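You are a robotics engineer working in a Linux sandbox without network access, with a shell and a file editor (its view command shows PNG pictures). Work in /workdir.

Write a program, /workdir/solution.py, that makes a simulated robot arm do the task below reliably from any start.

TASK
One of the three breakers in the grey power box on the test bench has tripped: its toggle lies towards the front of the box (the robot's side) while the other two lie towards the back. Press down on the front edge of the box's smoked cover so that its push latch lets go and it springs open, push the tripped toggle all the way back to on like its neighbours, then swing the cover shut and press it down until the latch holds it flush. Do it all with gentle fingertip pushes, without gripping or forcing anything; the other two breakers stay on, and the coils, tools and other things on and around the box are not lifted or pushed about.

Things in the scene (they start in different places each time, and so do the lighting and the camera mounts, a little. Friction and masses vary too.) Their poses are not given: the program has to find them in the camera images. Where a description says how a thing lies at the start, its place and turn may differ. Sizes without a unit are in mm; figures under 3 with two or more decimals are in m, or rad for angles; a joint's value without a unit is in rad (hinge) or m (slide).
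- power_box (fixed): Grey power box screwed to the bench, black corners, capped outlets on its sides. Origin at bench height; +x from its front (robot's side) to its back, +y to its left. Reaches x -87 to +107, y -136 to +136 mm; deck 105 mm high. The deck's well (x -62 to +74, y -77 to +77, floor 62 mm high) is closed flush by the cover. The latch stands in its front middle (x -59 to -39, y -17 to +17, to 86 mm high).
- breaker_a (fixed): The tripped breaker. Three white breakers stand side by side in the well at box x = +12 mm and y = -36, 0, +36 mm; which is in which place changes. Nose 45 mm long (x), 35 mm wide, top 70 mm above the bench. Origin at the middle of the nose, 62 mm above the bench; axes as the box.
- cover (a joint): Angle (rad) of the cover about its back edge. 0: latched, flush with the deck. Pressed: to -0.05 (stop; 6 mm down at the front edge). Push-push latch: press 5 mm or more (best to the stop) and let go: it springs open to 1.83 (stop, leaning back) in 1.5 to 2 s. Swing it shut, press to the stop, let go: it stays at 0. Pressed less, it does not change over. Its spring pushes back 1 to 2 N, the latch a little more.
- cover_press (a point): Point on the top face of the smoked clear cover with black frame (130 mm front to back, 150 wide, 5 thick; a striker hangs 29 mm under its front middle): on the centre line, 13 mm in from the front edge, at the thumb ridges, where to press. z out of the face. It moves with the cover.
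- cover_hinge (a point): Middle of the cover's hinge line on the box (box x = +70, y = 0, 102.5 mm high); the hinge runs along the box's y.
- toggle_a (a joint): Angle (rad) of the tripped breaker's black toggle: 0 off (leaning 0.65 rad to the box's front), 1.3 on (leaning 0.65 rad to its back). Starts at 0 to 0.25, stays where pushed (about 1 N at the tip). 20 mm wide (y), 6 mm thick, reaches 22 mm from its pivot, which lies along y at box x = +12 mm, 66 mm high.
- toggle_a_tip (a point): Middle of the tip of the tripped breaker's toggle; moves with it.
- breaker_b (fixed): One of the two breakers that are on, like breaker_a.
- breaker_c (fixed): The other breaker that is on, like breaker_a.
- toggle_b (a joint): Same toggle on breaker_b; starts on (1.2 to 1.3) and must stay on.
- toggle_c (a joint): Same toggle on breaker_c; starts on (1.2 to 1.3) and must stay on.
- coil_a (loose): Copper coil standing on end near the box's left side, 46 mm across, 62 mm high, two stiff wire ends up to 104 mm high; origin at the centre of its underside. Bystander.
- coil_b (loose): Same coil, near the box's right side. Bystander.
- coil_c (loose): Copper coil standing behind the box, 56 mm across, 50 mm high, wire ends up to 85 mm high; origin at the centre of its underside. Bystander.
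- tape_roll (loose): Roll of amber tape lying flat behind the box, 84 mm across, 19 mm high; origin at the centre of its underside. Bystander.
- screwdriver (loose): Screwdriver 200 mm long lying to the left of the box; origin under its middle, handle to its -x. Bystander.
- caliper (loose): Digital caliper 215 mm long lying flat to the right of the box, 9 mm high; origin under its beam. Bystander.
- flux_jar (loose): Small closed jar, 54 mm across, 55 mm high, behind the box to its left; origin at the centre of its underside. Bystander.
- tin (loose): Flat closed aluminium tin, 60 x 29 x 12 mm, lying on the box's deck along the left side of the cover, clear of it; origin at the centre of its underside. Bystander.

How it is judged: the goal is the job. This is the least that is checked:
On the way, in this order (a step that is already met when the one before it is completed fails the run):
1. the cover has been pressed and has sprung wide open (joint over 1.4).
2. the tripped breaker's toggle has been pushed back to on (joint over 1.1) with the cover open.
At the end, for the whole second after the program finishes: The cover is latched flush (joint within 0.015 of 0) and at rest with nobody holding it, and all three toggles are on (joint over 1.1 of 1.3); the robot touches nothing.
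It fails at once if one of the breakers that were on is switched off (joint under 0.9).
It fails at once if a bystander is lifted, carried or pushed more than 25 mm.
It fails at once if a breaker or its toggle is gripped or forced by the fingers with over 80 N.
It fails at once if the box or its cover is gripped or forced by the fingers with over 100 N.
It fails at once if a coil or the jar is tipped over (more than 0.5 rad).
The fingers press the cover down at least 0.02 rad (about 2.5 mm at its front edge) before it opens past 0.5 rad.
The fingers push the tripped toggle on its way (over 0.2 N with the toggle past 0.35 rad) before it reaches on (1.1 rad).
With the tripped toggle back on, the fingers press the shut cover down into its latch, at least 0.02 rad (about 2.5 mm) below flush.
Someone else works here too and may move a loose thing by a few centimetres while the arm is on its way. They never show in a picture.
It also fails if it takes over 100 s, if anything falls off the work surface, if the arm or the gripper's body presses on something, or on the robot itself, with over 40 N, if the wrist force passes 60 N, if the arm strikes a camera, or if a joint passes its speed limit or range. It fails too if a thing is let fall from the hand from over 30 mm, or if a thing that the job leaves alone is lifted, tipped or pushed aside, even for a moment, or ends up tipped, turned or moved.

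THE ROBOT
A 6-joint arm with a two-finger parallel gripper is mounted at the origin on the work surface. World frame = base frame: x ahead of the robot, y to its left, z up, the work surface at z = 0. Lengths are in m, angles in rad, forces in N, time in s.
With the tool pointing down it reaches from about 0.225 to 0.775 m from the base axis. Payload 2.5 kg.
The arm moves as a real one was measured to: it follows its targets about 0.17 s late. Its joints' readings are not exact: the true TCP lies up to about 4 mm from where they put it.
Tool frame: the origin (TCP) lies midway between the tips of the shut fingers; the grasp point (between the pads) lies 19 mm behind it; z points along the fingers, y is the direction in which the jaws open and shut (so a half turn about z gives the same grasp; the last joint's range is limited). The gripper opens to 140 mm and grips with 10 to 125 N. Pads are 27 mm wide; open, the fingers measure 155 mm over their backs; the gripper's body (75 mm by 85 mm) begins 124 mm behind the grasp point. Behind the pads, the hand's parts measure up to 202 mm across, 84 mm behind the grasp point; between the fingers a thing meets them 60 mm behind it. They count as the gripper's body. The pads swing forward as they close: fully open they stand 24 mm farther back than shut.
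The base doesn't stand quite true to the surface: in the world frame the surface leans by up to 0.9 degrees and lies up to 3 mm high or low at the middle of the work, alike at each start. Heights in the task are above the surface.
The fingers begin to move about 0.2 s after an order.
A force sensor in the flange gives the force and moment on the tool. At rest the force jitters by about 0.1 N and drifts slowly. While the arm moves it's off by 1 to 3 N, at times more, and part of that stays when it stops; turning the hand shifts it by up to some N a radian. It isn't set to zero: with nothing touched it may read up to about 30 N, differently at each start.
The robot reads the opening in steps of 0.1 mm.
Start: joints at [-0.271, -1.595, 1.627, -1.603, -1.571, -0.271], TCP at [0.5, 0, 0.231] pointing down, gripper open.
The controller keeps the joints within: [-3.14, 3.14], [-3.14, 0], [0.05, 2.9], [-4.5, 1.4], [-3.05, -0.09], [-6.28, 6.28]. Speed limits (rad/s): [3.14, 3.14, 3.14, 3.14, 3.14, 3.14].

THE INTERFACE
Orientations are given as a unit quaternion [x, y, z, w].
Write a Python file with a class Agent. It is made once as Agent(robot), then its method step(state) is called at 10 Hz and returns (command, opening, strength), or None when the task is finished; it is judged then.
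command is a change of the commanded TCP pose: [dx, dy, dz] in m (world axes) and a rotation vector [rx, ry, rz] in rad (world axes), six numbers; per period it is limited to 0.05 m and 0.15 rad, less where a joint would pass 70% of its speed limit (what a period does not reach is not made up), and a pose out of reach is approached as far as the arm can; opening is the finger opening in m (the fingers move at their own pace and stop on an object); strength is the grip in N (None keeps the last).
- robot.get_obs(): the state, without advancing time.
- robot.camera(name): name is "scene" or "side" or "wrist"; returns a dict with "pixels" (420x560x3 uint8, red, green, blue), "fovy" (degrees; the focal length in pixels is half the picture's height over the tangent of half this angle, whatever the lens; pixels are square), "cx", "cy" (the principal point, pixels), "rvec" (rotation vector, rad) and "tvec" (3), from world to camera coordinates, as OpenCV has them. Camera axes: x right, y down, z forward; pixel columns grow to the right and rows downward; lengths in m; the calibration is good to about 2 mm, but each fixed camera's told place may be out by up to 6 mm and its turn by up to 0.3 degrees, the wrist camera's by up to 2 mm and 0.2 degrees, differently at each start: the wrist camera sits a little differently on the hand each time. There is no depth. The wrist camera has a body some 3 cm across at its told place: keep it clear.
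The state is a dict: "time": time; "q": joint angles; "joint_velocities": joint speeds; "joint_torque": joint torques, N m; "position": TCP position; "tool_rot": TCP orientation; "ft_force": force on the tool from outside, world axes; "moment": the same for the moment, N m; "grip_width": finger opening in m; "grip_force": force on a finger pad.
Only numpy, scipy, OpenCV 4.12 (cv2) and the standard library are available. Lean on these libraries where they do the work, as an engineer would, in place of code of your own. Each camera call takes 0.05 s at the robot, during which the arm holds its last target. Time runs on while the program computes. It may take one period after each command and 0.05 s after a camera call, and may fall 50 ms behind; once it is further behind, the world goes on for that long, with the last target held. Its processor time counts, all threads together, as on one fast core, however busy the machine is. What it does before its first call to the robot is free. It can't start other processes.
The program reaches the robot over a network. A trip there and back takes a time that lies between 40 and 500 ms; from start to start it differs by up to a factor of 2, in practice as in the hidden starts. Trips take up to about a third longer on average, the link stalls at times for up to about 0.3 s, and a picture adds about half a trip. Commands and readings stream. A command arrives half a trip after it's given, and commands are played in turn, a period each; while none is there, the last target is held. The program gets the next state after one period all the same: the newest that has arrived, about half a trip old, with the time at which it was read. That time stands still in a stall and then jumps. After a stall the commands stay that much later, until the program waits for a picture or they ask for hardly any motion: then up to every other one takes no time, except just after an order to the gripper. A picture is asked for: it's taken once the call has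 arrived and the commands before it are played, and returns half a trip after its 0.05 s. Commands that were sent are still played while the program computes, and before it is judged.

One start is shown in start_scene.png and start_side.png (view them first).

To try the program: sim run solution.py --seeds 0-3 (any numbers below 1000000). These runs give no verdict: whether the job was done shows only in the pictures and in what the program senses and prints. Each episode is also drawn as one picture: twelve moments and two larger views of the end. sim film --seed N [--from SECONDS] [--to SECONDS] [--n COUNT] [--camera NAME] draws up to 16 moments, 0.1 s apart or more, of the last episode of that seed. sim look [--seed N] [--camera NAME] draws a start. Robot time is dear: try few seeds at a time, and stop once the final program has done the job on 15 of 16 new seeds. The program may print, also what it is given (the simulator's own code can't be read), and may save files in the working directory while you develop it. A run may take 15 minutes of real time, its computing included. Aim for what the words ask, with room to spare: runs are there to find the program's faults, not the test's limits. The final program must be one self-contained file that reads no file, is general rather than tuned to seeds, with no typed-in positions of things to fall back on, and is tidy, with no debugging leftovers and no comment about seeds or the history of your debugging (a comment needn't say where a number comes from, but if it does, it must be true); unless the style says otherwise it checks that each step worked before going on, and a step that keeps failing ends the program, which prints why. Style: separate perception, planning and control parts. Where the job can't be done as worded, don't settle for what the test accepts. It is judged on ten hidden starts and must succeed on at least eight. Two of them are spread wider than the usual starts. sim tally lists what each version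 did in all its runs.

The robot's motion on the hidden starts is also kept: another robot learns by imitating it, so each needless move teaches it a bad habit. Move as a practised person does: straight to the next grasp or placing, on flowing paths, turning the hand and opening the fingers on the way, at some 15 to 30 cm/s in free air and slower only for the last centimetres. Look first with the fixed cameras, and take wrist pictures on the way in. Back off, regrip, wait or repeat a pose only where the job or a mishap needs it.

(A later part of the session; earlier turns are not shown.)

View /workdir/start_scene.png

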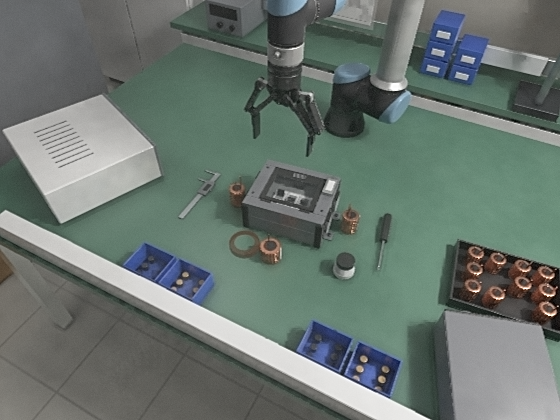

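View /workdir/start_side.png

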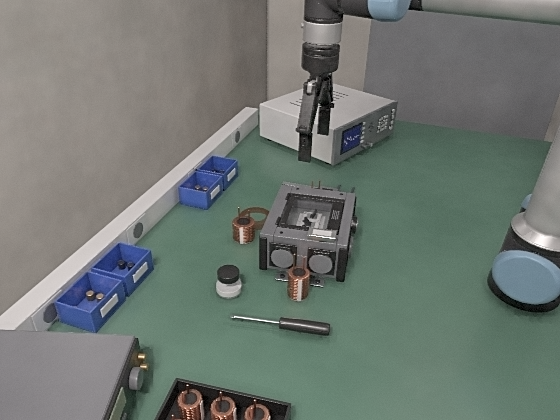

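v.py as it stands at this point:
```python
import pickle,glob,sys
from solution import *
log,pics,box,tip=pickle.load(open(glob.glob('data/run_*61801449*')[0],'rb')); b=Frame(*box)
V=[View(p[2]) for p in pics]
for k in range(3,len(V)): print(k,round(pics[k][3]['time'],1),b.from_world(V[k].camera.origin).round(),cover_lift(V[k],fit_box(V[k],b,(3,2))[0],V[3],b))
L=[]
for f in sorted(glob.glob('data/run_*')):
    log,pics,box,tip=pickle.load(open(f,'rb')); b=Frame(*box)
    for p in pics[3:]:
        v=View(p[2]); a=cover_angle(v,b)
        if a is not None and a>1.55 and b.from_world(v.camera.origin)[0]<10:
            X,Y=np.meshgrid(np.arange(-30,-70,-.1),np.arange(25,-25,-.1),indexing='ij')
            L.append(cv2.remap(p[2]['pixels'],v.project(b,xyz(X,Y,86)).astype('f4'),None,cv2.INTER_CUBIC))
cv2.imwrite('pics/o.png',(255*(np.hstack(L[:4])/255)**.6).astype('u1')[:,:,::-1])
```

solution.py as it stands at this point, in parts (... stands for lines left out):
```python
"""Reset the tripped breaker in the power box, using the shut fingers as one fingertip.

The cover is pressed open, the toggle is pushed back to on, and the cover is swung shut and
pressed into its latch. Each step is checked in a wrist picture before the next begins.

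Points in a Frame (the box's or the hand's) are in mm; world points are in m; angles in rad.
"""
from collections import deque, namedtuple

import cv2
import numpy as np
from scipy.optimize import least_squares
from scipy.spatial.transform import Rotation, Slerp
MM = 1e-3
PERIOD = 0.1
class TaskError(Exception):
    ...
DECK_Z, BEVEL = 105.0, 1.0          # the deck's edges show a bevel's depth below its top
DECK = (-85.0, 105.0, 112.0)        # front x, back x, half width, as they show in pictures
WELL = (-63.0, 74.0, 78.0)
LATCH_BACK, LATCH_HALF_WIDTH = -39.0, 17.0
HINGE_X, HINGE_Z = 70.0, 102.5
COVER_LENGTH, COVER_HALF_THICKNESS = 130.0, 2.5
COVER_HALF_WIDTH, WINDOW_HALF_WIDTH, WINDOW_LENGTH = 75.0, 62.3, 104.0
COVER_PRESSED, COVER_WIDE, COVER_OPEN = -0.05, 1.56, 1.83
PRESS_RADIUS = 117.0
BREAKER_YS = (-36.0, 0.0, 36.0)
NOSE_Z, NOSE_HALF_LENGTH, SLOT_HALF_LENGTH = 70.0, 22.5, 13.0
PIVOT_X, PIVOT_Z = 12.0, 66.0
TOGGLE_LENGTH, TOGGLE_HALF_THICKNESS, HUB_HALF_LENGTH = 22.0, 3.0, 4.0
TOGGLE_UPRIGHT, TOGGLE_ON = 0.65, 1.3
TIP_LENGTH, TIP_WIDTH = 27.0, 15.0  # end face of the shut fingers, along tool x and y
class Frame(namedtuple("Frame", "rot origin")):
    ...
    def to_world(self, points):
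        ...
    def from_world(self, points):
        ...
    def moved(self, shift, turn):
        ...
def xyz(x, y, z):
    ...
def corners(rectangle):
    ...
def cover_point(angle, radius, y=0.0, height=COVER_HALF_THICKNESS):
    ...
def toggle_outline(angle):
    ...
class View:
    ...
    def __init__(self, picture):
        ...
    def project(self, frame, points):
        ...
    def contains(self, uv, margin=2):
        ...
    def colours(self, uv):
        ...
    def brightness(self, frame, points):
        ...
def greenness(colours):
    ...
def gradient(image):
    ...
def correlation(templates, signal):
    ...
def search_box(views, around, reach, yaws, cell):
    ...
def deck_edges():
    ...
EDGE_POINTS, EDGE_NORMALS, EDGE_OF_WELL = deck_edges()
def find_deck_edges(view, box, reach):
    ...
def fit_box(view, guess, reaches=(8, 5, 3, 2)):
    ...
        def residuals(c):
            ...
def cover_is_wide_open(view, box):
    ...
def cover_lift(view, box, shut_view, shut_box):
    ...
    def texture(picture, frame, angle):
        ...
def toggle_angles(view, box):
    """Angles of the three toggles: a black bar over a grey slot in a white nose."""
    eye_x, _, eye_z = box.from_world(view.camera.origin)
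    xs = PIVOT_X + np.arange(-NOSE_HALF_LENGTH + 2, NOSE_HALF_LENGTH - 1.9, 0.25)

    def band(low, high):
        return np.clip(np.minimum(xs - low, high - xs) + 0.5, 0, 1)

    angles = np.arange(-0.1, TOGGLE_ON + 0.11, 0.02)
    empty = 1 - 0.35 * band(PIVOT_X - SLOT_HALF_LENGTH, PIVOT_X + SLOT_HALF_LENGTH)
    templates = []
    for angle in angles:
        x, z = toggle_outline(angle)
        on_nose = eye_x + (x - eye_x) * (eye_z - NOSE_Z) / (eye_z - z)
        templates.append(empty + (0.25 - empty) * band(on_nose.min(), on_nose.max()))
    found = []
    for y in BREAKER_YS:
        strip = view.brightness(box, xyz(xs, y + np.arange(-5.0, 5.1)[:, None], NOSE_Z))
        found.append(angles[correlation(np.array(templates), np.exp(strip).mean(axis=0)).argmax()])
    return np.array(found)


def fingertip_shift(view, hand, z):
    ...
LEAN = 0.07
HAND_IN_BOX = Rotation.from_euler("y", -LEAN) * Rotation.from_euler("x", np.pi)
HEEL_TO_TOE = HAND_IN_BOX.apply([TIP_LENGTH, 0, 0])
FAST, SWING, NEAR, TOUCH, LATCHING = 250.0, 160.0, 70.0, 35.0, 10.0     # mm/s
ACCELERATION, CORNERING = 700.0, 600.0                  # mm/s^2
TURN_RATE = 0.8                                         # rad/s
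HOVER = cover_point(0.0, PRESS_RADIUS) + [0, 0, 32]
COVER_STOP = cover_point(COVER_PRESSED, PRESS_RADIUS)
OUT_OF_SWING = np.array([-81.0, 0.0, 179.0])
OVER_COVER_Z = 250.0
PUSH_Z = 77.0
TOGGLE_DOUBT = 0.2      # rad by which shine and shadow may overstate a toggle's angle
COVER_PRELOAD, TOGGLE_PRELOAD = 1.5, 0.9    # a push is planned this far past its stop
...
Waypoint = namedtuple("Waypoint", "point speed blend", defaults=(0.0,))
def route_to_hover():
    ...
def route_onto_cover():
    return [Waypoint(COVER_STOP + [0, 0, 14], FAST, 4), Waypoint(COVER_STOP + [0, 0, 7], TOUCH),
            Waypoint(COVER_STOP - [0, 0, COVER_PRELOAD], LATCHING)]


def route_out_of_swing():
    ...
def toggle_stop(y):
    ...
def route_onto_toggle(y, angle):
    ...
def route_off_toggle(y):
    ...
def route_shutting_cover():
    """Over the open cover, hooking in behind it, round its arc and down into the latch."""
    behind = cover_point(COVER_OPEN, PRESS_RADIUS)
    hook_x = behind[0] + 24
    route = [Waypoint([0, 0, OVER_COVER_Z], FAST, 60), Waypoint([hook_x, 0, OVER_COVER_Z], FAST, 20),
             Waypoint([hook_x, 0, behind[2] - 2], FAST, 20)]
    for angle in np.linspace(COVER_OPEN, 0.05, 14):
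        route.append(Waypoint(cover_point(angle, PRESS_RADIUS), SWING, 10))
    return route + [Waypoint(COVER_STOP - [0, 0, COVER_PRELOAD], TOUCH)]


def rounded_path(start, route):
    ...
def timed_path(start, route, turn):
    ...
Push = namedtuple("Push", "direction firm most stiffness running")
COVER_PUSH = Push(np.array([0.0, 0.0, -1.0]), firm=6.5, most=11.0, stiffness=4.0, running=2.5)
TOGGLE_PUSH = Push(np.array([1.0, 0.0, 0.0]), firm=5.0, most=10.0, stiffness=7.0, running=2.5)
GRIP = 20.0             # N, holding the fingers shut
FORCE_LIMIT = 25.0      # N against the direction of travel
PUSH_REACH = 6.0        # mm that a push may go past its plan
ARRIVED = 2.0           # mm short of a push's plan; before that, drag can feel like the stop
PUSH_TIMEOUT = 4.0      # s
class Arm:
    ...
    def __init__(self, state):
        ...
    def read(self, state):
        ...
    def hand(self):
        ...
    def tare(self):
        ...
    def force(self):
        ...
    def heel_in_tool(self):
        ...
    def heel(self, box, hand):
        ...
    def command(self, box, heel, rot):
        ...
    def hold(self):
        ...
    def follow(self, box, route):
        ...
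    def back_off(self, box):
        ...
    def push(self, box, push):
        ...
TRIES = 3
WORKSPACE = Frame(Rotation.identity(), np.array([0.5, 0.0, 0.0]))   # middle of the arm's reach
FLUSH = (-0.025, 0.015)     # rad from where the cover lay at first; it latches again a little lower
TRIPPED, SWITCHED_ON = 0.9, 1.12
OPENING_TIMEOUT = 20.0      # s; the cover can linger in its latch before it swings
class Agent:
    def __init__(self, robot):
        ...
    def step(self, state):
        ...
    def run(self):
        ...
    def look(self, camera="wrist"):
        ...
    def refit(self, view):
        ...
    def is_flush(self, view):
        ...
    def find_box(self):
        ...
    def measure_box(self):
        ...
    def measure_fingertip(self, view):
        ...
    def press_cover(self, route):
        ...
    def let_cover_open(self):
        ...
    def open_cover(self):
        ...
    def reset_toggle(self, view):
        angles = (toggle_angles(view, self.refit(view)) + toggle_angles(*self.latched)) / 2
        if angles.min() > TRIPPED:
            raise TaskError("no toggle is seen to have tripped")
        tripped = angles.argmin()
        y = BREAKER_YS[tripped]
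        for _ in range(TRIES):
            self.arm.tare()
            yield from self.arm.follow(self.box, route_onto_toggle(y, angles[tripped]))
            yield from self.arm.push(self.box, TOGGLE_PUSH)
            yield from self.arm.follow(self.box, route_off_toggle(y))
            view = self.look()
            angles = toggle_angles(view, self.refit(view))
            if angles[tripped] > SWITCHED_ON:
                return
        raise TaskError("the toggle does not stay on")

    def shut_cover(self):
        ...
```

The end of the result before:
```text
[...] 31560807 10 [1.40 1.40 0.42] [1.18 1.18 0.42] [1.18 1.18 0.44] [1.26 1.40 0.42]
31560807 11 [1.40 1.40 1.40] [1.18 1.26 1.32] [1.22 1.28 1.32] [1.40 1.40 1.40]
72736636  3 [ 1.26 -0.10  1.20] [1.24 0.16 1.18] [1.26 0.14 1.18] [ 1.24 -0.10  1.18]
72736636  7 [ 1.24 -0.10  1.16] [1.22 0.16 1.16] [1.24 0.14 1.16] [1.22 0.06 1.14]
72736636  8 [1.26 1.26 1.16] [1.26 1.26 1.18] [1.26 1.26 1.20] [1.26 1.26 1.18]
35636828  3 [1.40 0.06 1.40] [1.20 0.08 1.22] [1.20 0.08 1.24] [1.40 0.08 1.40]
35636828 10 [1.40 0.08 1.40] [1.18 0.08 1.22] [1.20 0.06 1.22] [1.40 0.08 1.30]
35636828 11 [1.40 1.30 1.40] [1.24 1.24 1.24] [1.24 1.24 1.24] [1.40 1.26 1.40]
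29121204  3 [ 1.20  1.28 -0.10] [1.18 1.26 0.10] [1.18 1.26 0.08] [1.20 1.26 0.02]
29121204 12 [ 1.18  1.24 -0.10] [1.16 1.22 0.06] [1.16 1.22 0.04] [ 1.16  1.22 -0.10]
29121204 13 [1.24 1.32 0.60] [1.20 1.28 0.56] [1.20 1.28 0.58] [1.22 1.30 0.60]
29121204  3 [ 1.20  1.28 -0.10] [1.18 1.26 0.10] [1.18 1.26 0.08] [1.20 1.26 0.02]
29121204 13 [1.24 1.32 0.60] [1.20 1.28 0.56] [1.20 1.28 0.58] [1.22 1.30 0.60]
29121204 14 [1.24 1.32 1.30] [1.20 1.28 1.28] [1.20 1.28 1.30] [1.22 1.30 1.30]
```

```bash
cd /workdir; python3 - <<'E'
s=open('solution.py').read()
def rep(a,b):
    global s
    assert a in s,a
    s=s.replace(a,b)
rep('''    found = []
    for y in BREAKER_YS:''','''    edges = np.diff(cv2.GaussianBlur(np.log(templates), (13, 1), 3))
    found = []
    for y in BREAKER_YS:''')
rep("correlation(np.array(templates), np.exp(strip).mean(axis=0))","correlation(edges, np.diff(strip.mean(axis=0)))")
rep('''"""Angles of the three toggles: a black bar over a grey slot in a white nose."""''','''"""Angles of the three toggles, from the edges of a black bar over a grey slot in a white nose."""''')
rep('''            yield from self.arm.push(self.box, TOGGLE_PUSH)
''','''            stop = yield from self.arm.push(self.box, TOGGLE_PUSH)
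''')
rep('''            if angles[tripped] > SWITCHED_ON:
''','''            # A shadow in its slot can make a half-way toggle look on, so the stop must be felt too.
            if stop is not None and angles[tripped] > SWITCHED_ON:
''')
open('solution.py','w').write(s)
E
awk 'length>100{print FILENAME": "FNR": "length}' solution.py; sed -n '/^# Control/,$p' solution.py
cat solution.py tail.py tail2.py > dbg.py; sim run dbg.py --seeds 20
```

```text
solution.py: 256: 102
solution.py: 361: 101
solution.py: 558: 103
solution.py: 561: 102
# Control
# ---------------------------------------------------------------------------------------------

# A push ends at `firm` N and is never commanded past `most` N; the stop yields by `stiffness`
# N/mm, and the part resists with `running` N before it gets there.
Push = namedtuple("Push", "direction firm most stiffness running")
COVER_PUSH = Push(np.array([0.0, 0.0, -1.0]), firm=6.5, most=11.0, stiffness=4.0, running=2.5)
TOGGLE_PUSH = Push(np.array([1.0, 0.0, 0.0]), firm=5.0, most=10.0, stiffness=7.0, running=2.5)

GRIP = 20.0             # N, holding the fingers shut
FORCE_LIMIT = 25.0      # N against the direction of travel
PUSH_REACH = 6.0        # mm that a push may go past its plan
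ARRIVED = 2.0           # mm short of a push's plan; before that, drag can feel like the stop
PUSH_TIMEOUT = 4.0      # s


class Arm:
    """Moves the fingertip's heel in the box's frame. Its generators yield a command a period."""

    def __init__(self, state):
        self.state = state
        self.target = self.hand()
        self.tip_offset = np.zeros(3)   # the fingertip as the wrist camera has it, in tool axes
        self.forces = deque(maxlen=3)
        self.read(state)
        self.tare()

    def read(self, state):
        self.state = state
        self.forces.append(np.array(state["ft_force"]))

    def hand(self):
        return Frame(Rotation.from_quat(self.state["tool_rot"]), np.array(self.state["position"]))

    def tare(self):
        self.bias = np.mean(self.forces, axis=0)

    def force(self):
        return self.forces[-1] - self.bias

    def heel_in_tool(self):
        return self.tip_offset - [TIP_LENGTH / 2, 0, 0]

    def heel(self, box, hand):
        return box.from_world(hand.to_world(self.heel_in_tool()))

    def command(self, box, heel, rot):
        origin = box.to_world(heel) - rot.apply(self.heel_in_tool() * MM)
        change = np.r_[origin - self.target.origin, (rot * self.target.rot.inv()).as_rotvec()]
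        self.target = Frame(rot, origin)
        return change

    def hold(self):
        yield np.zeros(6)

    def follow(self, box, route):
        goal = box.rot * HAND_IN_BOX
        turning = Slerp([0, 1], Rotation.concatenate([self.target.rot, goal]))
        turn = (goal * self.target.rot.inv()).magnitude()
        for heel, share in timed_path(self.heel(box, self.target), route, turn):
            move = box.rot.apply(heel - self.heel(box, self.target))
            if -self.force() @ move > FORCE_LIMIT * np.linalg.norm(move):
                yield from self.back_off(box)
                raise TaskError("the hand ran into something")
            yield self.command(box, heel, turning(share))

    def back_off(self, box):
        heel = self.heel(box, self.hand())
        for rise in (0, 10, 20, 30):
            yield self.command(box, heel + [0, 0, rise], self.target.rot)

    def push(self, box, push):
        """Lean on until the stop is felt. Returns where the heel met it, or None.

        The readings are late, so the target leads the measured place only by as much as would
        bring the force to its allowed most, were the stop right there.
        """
        planned = self.heel(box, self.target)
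        further = 0.0
        for _ in range(round(PUSH_TIMEOUT / PERIOD)):
            heel = self.heel(box, self.hand())
            depth = (heel - planned) @ push.direction
            force = -self.force() @ box.rot.apply(push.direction)
            if force > (push.firm if depth > -ARRIVED else push.most):
                return heel - push.direction * (force - push.running) / push.stiffness
            allowed = depth + (push.most - max(force, push.running)) / push.stiffness
            further = np.clip(allowed, further, min(further + 1.0, PUSH_REACH))
            yield self.command(box, planned + further * push.direction, self.target.rot)
        return None


# ---------------------------------------------------------------------------------------------
# The task
# ---------------------------------------------------------------------------------------------

TRIES = 3
WORKSPACE = Frame(Rotation.identity(), np.array([0.5, 0.0, 0.0]))   # middle of the arm's reach
FLUSH = (-0.025, 0.015)     # rad from where the cover lay at first; it latches again a little lower
TRIPPED, SWITCHED_ON = 0.9, 1.12
OPENING_TIMEOUT = 20.0      # s; the cover can linger in its latch before it swings


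class Agent:
    def __init__(self, robot):
        self.robot = robot
        self.arm = None
        self.box = None
        self.mount = None       # the hand's frame in the wrist camera's: shift, turn
        self.latched = None     # a wrist view of the latched cover, and the box's frame in it
        self.script = self.run()

    def step(self, state):
        self.arm = self.arm or Arm(state)
        self.arm.read(state)
        try:
            return next(self.script), 0.0, GRIP
        except StopIteration:
            return None
        except TaskError as error:
            print(f"Stopped: {error}.")
            return None

    def run(self):
        self.find_box()
        yield from self.arm.follow(self.box, route_to_hover())
        self.measure_box()
        view = yield from self.open_cover()
        self.measure_fingertip(view)
        yield from self.reset_toggle(view)
        yield from self.shut_cover()
        print("Done: all three breakers are on and the cover is latched.")

    def look(self, camera="wrist"):
        view = View(self.robot.camera(camera))
        self.arm.read(self.robot.get_obs())
        return view

    def refit(self, view):
        return fit_box(view, self.box, reaches=(3, 2))[0]

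    def is_flush(self, view):
        lift = cover_lift(view, self.refit(view), *self.latched)
        return lift is not None and FLUSH[0] < lift < FLUSH[1]

    def find_box(self):
        for _ in range(TRIES):
            views = [self.look(camera) for camera in ("scene", "side", "wrist")]
            self.box, score = search_box(views, WORKSPACE, 300, np.radians(np.arange(-84, 85, 4)), 4.0)
            if score > 0.15:
                camera, hand = views[-1].camera, self.arm.hand()
                self.mount = camera.from_world(hand.origin), (camera.rot.inv() * hand.rot).as_rotvec()
                return
        raise TaskError("the power box is not to be seen")

    def measure_box(self):
        for _ in range(TRIES):
            view = self.look()
            rough, _ = search_box([view], self.box, 24, np.radians(np.arange(-8, 9)), 2.0)
            box, agreeing = fit_box(view, rough)
            if agreeing > 0.4:
                self.box, self.latched = box, (view, box)
                return
        raise TaskError("the wrist picture does not match the power box")

    def measure_fingertip(self, view):
        hand = view.camera.moved(*self.mount)
        self.arm.tip_offset[:2] = fingertip_shift(view, hand, self.arm.tip_offset[2])

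    def press_cover(self, route):
        """Press the cover to its stop, which also tells how far the fingertip really reaches."""
        self.arm.tare()
        yield from self.arm.follow(self.box, route)
        stop = yield from self.arm.push(self.box, COVER_PUSH)
        if stop is not None:
            self.arm.tip_offset[2] += np.clip(stop[2] - COVER_STOP[2], -3, 3)

    def let_cover_open(self):
        """Stand clear and watch. Returns a view of the open cover, or None if it stays shut."""
        yield from self.arm.follow(self.box, route_out_of_swing())
        deadline = self.arm.state["time"] + OPENING_TIMEOUT
        flush_in_a_row = 0
        while self.arm.state["time"] < deadline:
            view = self.look()
            if cover_is_wide_open(view, self.box):
                return view
            flush_in_a_row = flush_in_a_row + 1 if self.is_flush(view) else 0
            if flush_in_a_row == 3:
                return None
            yield from self.arm.hold()
        raise TaskError("the cover is neither shut nor wide open")

    def open_cover(self):
        for _ in range(TRIES):
            yield from self.press_cover(route_onto_cover())
            view = yield from self.let_cover_open()
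            if view is not None:
                return view
            yield from self.arm.follow(self.box, route_to_hover())
        raise TaskError("the cover's latch does not let go")

    def reset_toggle(self, view):
        angles = (toggle_angles(view, self.refit(view)) + toggle_angles(*self.latched)) / 2
        if angles.min() > TRIPPED:
            raise TaskError("no toggle is seen to have tripped")
        tripped = angles.argmin()
        y = BREAKER_YS[tripped]
        for _ in range(TRIES):
            self.arm.tare()
            yield from self.arm.follow(self.box, route_onto_toggle(y, angles[tripped]))
            stop = yield from self.arm.push(self.box, TOGGLE_PUSH)
            yield from self.arm.follow(self.box, route_off_toggle(y))
            view = self.look()
            angles = toggle_angles(view, self.refit(view))
            # A shadow in its slot can make a half-way toggle look on, so the stop must be felt too.
            if stop is not None and angles[tripped] > SWITCHED_ON:
                return
        raise TaskError("the toggle does not stay on")

    def shut_cover(self):
        for _ in range(TRIES):
            yield from self.press_cover(route_shutting_cover())
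            yield from self.arm.follow(self.box, route_to_hover())
            stays_flush = self.is_flush(self.look()) and self.is_flush(self.look())
            if stays_flush or (yield from self.let_cover_open()) is None:
                return
        raise TaskError("the cover's latch does not hold")
seed 20: ran (33.67 s, 2.11 s of it while the program computed)
  peaks (forces smoothed over 0.04 s; joint_speed as a share of its limit): {'wrist_N': 11.6, 'joint_speed': 0.22}
  printed:
    Done: all three breakers are on and the cover is latched.
    81157510.pkl box [466.51  91.41  -1.67] [508.86  13.46  -9.68] tip [ 0.4  -0.8  -1.39]
     | search_box@0.0 0.408 0.357 fit=0.72 | cover_is_wide_open@4.9 False fit=0.713 | cover_lift@4.9 0.001 | cover_is_wide_open@5.6 False fit=0.689 | cover_lift@5.6 0.001 | cover_is_wide_open@6.3 False fit=0.703 | cover_lift@6.3 0.001 | push@9.8 (0.88, array([-46.86,  -0.06,  97.89])) | cover_is_wide_open@10.6 False fit=0.588 | cover_lift@10.6 0.109 | cover_is_wide_open@11.3 False fit=0.588 | cover_lift@11.3 0.127 | cover_is_wide_open@12.0 False fit=0.574 | cover_lift@12.0 None | cover_is_wide_open@12.7 True | fingertip_shift@12.7 [ 0.4 -0.8] fit=0.622 | toggle_angles@12.7 [1.18 0.08 1.22] [1.2  0.08 1.24] fit=0.486 [1.24 1.24 1.24] | push@18.6 (1.0, array([-10.18,   0.01,  74.89])) fit=0.463 | toggle_angles@19.5 [1.22 1.28 1.22] fit=0.486 | cover_lift@23.9 None | cover_is_wide_open@25.2 False fit=0.517 | cover_lift@25.2 None | cover_is_wide_open@25.9 True | push@30.6 (0.91, array([-46.54,  -0.16,  99.02])) fit=0.632 | cover_lift@31.1 -0.008 fit=0.662 -0.011
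seed 20 drawn, picture: /workdir/pics/film_26_20.png
1 run
```

```bash
cd /workdir; python3 - <<'E'
s=open('solution.py').read()
def rep(a,b):
    global s
    assert a in s,a
    s=s.replace(a,b)
rep('''"""Angles of the three toggles, from the edges of a black bar over a grey slot in a white nose."""''','''"""Angles of the three toggles, each a black bar over a grey slot in a white nose."""''')
rep('''    return [Waypoint(COVER_STOP + [0, 0, 14], FAST, 4),''','''    """Down onto the cover; slowly at the end, because the latch resists a quick press hard."""
    return [Waypoint(COVER_STOP + [0, 0, 14], FAST, 4),''')
rep('''    route = [Waypoint([0, 0, OVER_COVER_Z], FAST, 60), Waypoint([hook_x, 0, OVER_COVER_Z], FAST, 20),
''','''    route = [Waypoint([0, 0, OVER_COVER_Z], FAST, 60),
             Waypoint([hook_x, 0, OVER_COVER_Z], FAST, 20),
''')
rep('''search_box(views, WORKSPACE, 300, np.radians(np.arange(-84, 85, 4)), 4.0)''','''search_box(views, WORKSPACE, 300, FACING_ROBOT, 4.0)''')
rep('''FLUSH = (''','''FACING_ROBOT = np.radians(np.arange(-84, 85, 4))                    # yaws the box may have
FLUSH = (''')
rep('''                self.mount = camera.from_world(hand.origin), (camera.rot.inv() * hand.rot).as_rotvec()
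''','''                turn = (camera.rot.inv() * hand.rot).as_rotvec()
                self.mount = camera.from_world(hand.origin), turn
''')
rep('''# A push ends at `firm` N and is never commanded past `most` N; the stop yields by `stiffness`
# N/mm, and the part resists with `running` N before it gets there.''','''# A push ends at `firm` N and is extended no further than would give `most` N. The part resists
# with `running` N on its way and with `stiffness` N/mm more at its stop.''')
rep("agreeing > 0.4","agreeing > 0.35")
rep("Points in a Frame (the box's or the hand's) are in mm","Points in a Frame (the box's, the hand's, a camera's) are in mm")
open('solution.py','w').write(s)
E
awk 'length>100{print FILENAME": "FNR": "length}' solution.py; python3 -m pyflakes solution.py 2>&1 | head -3; sim run solution.py --seeds 100-107
cat > ends.py <<'E'
import cv2,glob,sys,numpy as np,os
L=[]
for s in range(int(sys.argv[1]),int(sys.argv[2])+1):
    im=cv2.imread(max(glob.glob('pics/film_*_%d.png'%s),key=os.path.getmtime))
    a=np.vstack([im[675:1025,50:550],np.hstack([im[30:170,25:275],im[480:620,925:1175]])]); cv2.putText(a,str(s),(5,25),0,.8,(0,0,255),2); L.append(a)
cv2.imwrite('pics/o.png',np.vstack([np.hstack(L[i:i+4]) for i in range(0,len(L),4)]))
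E
python3 ends.py 100 107
```

View /workdir/pics/o.png

```text
solution.py: 6: 102
seed 100: ran (21.62 s, 1.25 s of it while the program computed)
  peaks (forces smoothed over 0.04 s; joint_speed as a share of its limit): {'wrist_N': 8.49, 'joint_speed': 0.37}
  printed:
    Done: all three breakers are on and the cover is latched.
seed 101: ran (22.27 s, 1.27 s of it while the program computed)
  peaks (forces smoothed over 0.04 s; joint_speed as a share of its limit): {'wrist_N': 11.37, 'joint_speed': 0.26}
  printed:
    Done: all three breakers are on and the cover is latched.
seed 102: ran (24.04 s, 1.74 s of it while the program computed)
  peaks (forces smoothed over 0.04 s; joint_speed as a share of its limit): {'wrist_N': 17.62, 'joint_speed': 0.27}
  printed:
    Done: all three breakers are on and the cover is latched.
seed 103: ran (24.33 s, 1.55 s of it while the program computed)
  peaks (forces smoothed over 0.04 s; joint_speed as a share of its limit): {'wrist_N': 11.75, 'joint_speed': 0.21}
  printed:
    Done: all three breakers are on and the cover is latched.
seed 104: ran (23.7 s, 1.37 s of it while the program computed)
  peaks (forces smoothed over 0.04 s; joint_speed as a share of its limit): {'wrist_N': 10.42, 'joint_speed': 0.21}
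  printed:
    Done: all three breakers are on and the cover is latched.
seed 105: ran (18.71 s, 1.23 s of it while the program computed)
  peaks (forces smoothed over 0.04 s; joint_speed as a share of its limit): {'wrist_N': 9.42, 'joint_speed': 0.24}
  printed:
    Done: all three breakers are on and the cover is latched.
seed 106: ran (19.36 s, 1.25 s of it while the program computed)
  peaks (forces smoothed over 0.04 s; joint_speed as a share of its limit): {'wrist_N': 10.17, 'joint_speed': 0.25}
  printed:
    Done: all three breakers are on and the cover is latched.
seed 107: ran (19.15 s, 1.23 s of it while the program computed)
  peaks (forces smoothed over 0.04 s; joint_speed as a share of its limit): {'wrist_N': 11.08, 'joint_speed': 0.23}
  printed:
    Done: all three breakers are on and the cover is latched.
seed 100 drawn, picture: /workdir/pics/film_34_100.png
seed 101 drawn, picture: /workdir/pics/film_34_101.png
seed 102 drawn, picture: /workdir/pics/film_34_102.png
seed 103 drawn, picture: /workdir/pics/film_34_103.png
seed 104 drawn, picture: /workdir/pics/film_34_104.png
seed 105 drawn, picture: /workdir/pics/film_34_105.png
seed 106 drawn, picture: /workdir/pics/film_34_106.png
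seed 107 drawn, picture: /workdir/pics/film_34_107.png
8 run
```

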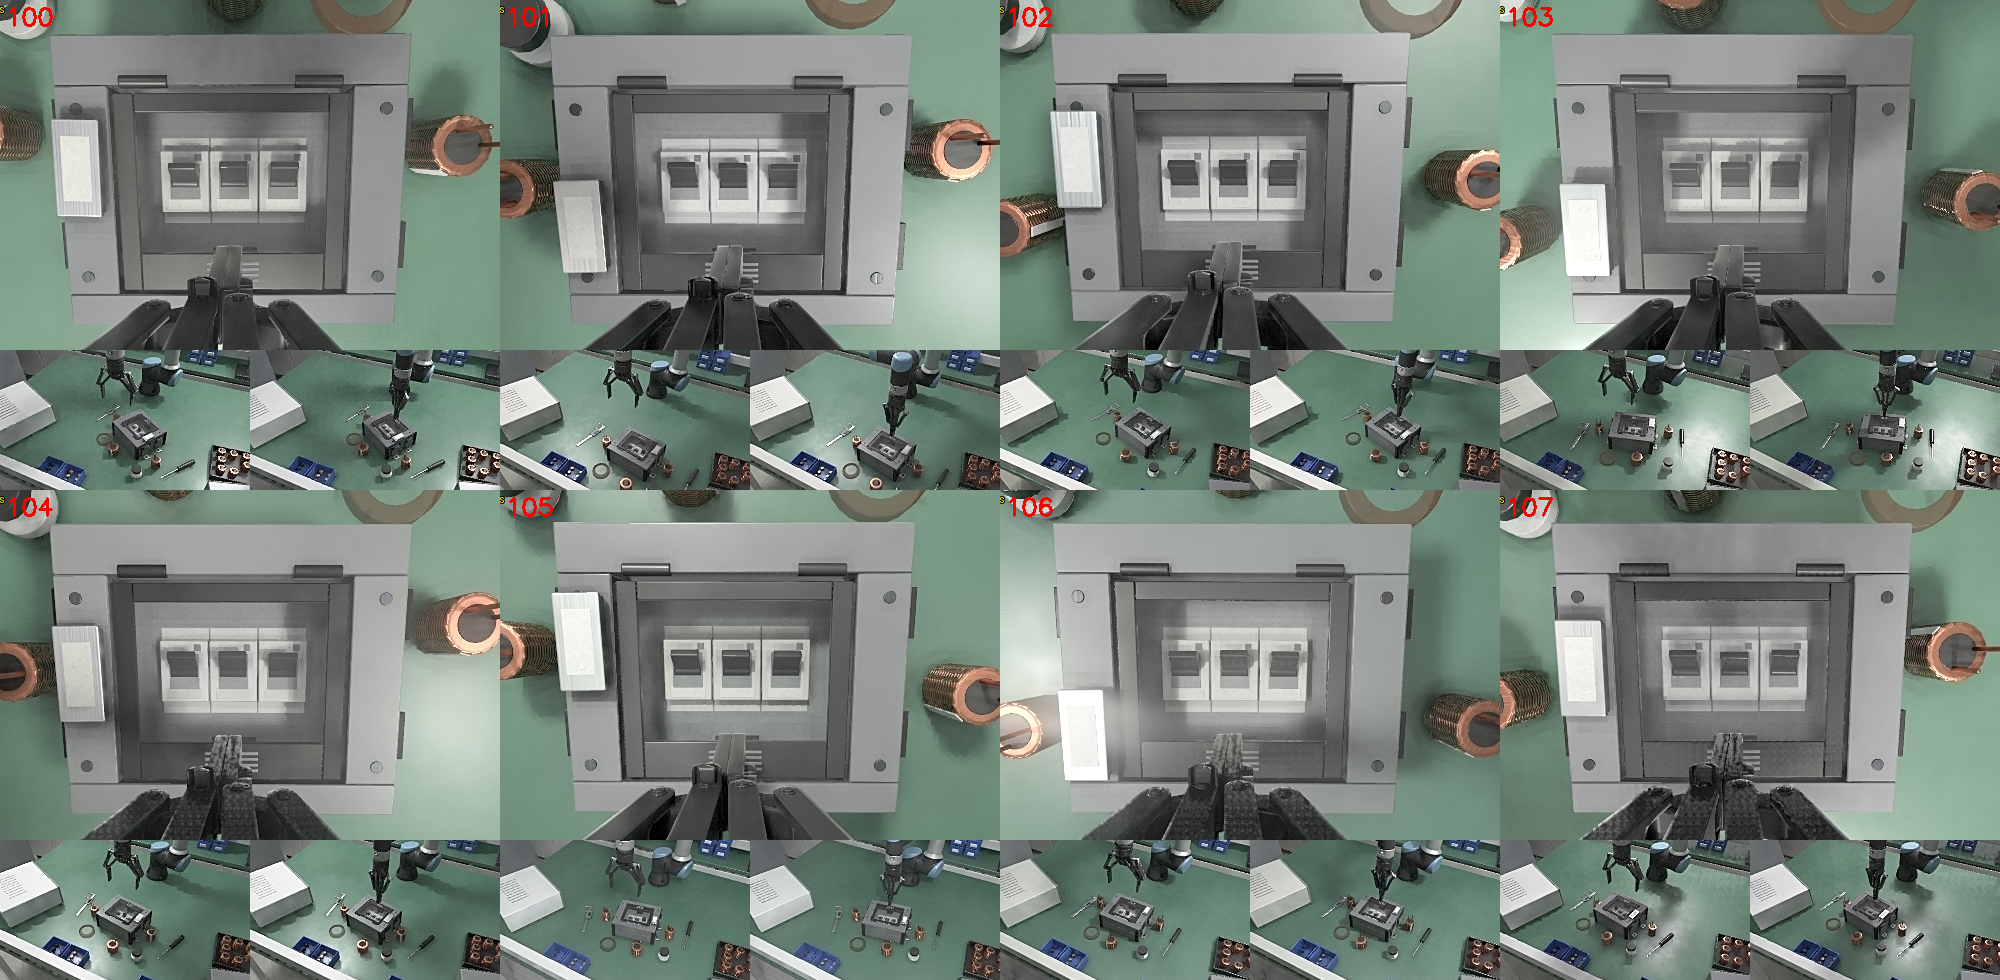

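```bash
cd /workdir; sim run solution.py --seeds 108-115 | grep -v -e printed -e drawn; python3 ends.py 108 115; sim film --seed 102 --from 9 --to 21 --n 16 --camera side; sim tally
```

View /workdir/pics/o.png

```text
seed 108: ran (22.44 s, 1.49 s of it while the program computed)
  peaks (forces smoothed over 0.04 s; joint_speed as a share of its limit): {'wrist_N': 12.73, 'joint_speed': 0.22}
    Done: all three breakers are on and the cover is latched.
seed 109: ran (20.42 s, 1.57 s of it while the program computed)
  peaks (forces smoothed over 0.04 s; joint_speed as a share of its limit): {'wrist_N': 11.01, 'joint_speed': 0.2}
    Done: all three breakers are on and the cover is latched.
seed 110: ran (21.25 s, 1.57 s of it while the program computed)
  peaks (forces smoothed over 0.04 s; joint_speed as a share of its limit): {'wrist_N': 9.73, 'joint_speed': 0.25}
    Done: all three breakers are on and the cover is latched.
seed 111: ran (22.62 s, 1.36 s of it while the program computed)
  peaks (forces smoothed over 0.04 s; joint_speed as a share of its limit): {'wrist_N': 10.31, 'joint_speed': 0.22}
    Done: all three breakers are on and the cover is latched.
seed 112: ran (20.1 s, 1.43 s of it while the program computed)
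  peaks (forces smoothed over 0.04 s; joint_speed as a share of its limit): {'wrist_N': 9.28, 'joint_speed': 0.35}
    Done: all three breakers are on and the cover is latched.
seed 113: ran (19.34 s, 1.24 s of it while the program computed)
  peaks (forces smoothed over 0.04 s; joint_speed as a share of its limit): {'wrist_N': 9.25, 'joint_speed': 0.2}
    Done: all three breakers are on and the cover is latched.
seed 114: ran (19.42 s, 1.2 s of it while the program computed)
  peaks (forces smoothed over 0.04 s; joint_speed as a share of its limit): {'wrist_N': 11.02, 'joint_speed': 0.22}
    Done: all three breakers are on and the cover is latched.
seed 115: ran (21.28 s, 1.56 s of it while the program computed)
  peaks (forces smoothed over 0.04 s; joint_speed as a share of its limit): {'wrist_N': 17.68, 'joint_speed': 0.24}
    Done: all three breakers are on and the cover is latched.
8 run
picture: /workdir/pics/part_1_102.png
version 1, probe.py: 6 runs, on seeds 0-5; peak wrist force 0 N, highest fall 0 mm, largest shift of a thing to be left alone 0 mm
version 2, exp.py: 2 runs, on seeds 0-1; peak wrist force 17 N, highest fall 0 mm, largest shift of a thing to be left alone 0 mm
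version 3, dbg.py: 2 runs, on seeds 0,2; peak wrist force 35 N, highest fall 0 mm, largest shift of a thing to be left alone 0 mm
version 4, dbg.py: 2 runs, on seeds 2-3; peak wrist force 16 N, highest fall 0 mm, largest shift of a thing to be left alone 0 mm
version 5, dbg.py: 1 runs, on seeds 4; peak wrist force 18 N, highest fall 0 mm, largest shift of a thing to be left alone 0 mm
version 6, dbg.py: 1 runs, on seeds 4; peak wrist force 22 N, highest fall 0 mm, largest shift of a thing to be left alone 0 mm
version 7, dbg.py: 1 runs, on seeds 5; peak wrist force 24 N, highest fall 0 mm, largest shift of a thing to be left alone 0 mm
version 8, dbg.py: 8 runs, on seeds 10-17; peak wrist force 15 N, highest fall 0 mm, largest shift of a thing to be left alone 0 mm
version 9, dbg.py: 2 runs, on seeds 20-21; peak wrist force 12 N, highest fall 0 mm, largest shift of a thing to be left alone 0 mm
version 10, dbg.py: 1 runs, on seeds 20; peak wrist force 12 N, highest fall 0 mm, largest shift of a thing to be left alone 0 mm
version 11, solution.py as it stands: 16 runs, on seeds 100-115; peak wrist force 18 N, highest fall 0 mm, largest shift of a thing to be left alone 0 mm
```

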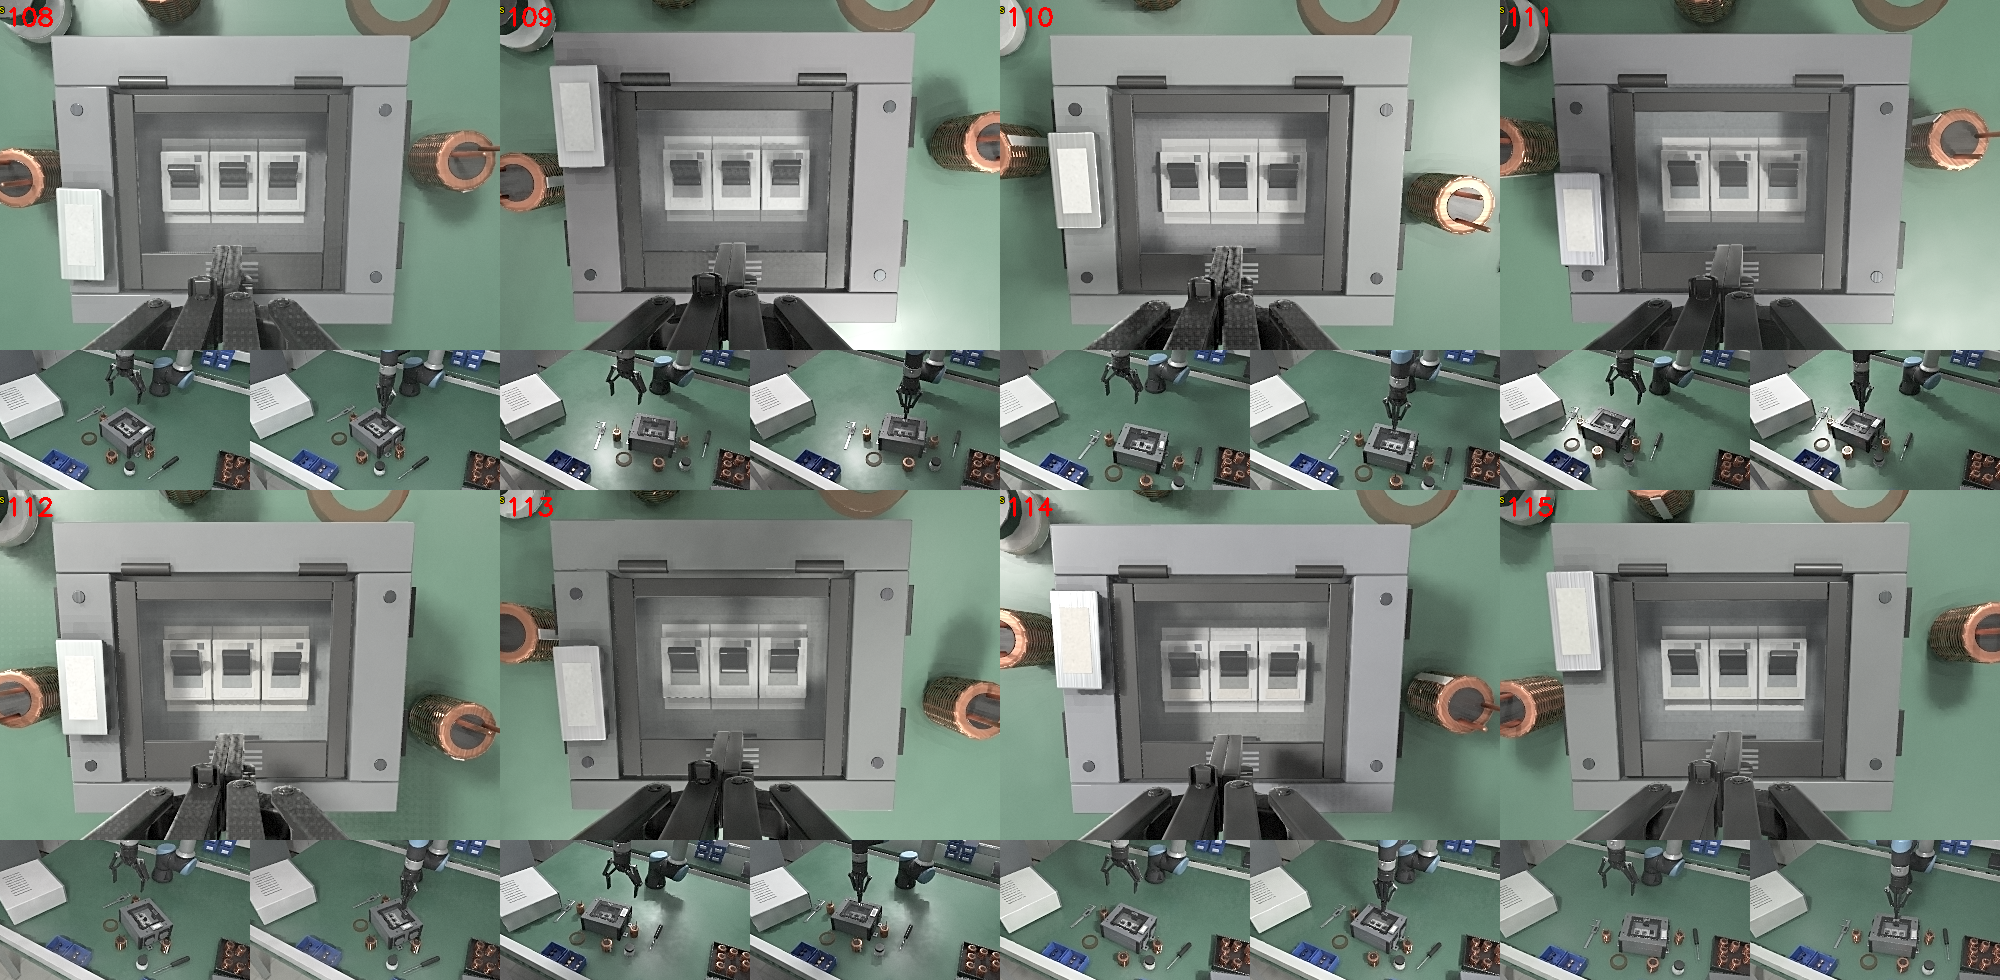

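View /workdir/pics/part_1_102.png

```bash
cd /workdir; mkdir -p dev; mv cal.py dbg.py ends.py exp.py lg.py mg.py off.py per.py prec.py probe.py st.py tail.py tail2.py tg.py tg2.py u.py v.py out.txt data dev/; rm -rf __pycache__; ls; grep -n -i -e seed -e pickle -e "open(" -e print solution.py
```

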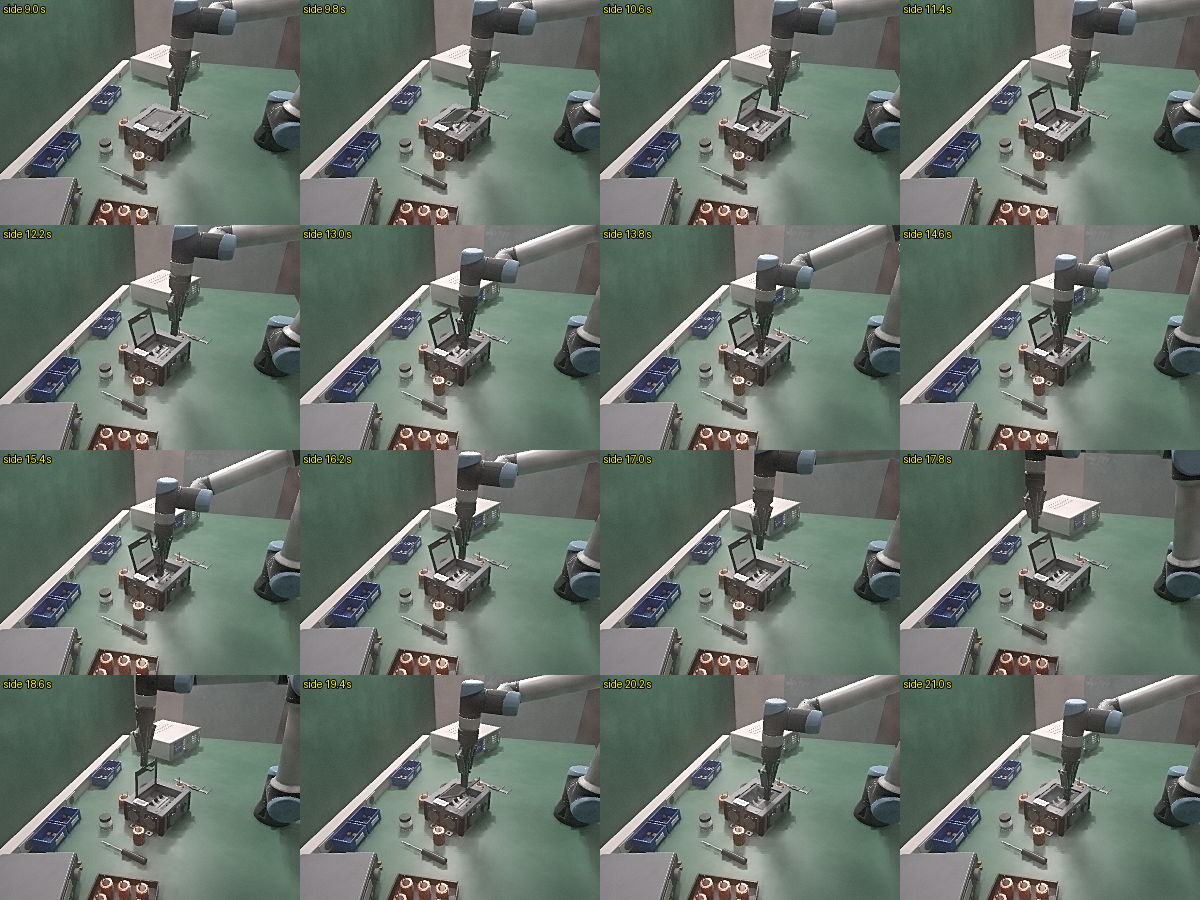

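```text
dev
pics
solution.py
start_scene.png
start_side.png
220:def cover_is_wide_open(view, box):
533:            print(f"Stopped: {error}.")
544:        print("Done: all three breakers are on and the cover is latched.")
591:    def let_cover_open(self):
598:            if cover_is_wide_open(view, self.box):
609:            view = yield from self.let_cover_open()
638:            if stays_flush or (yield from self.let_cover_open()) is None:
```

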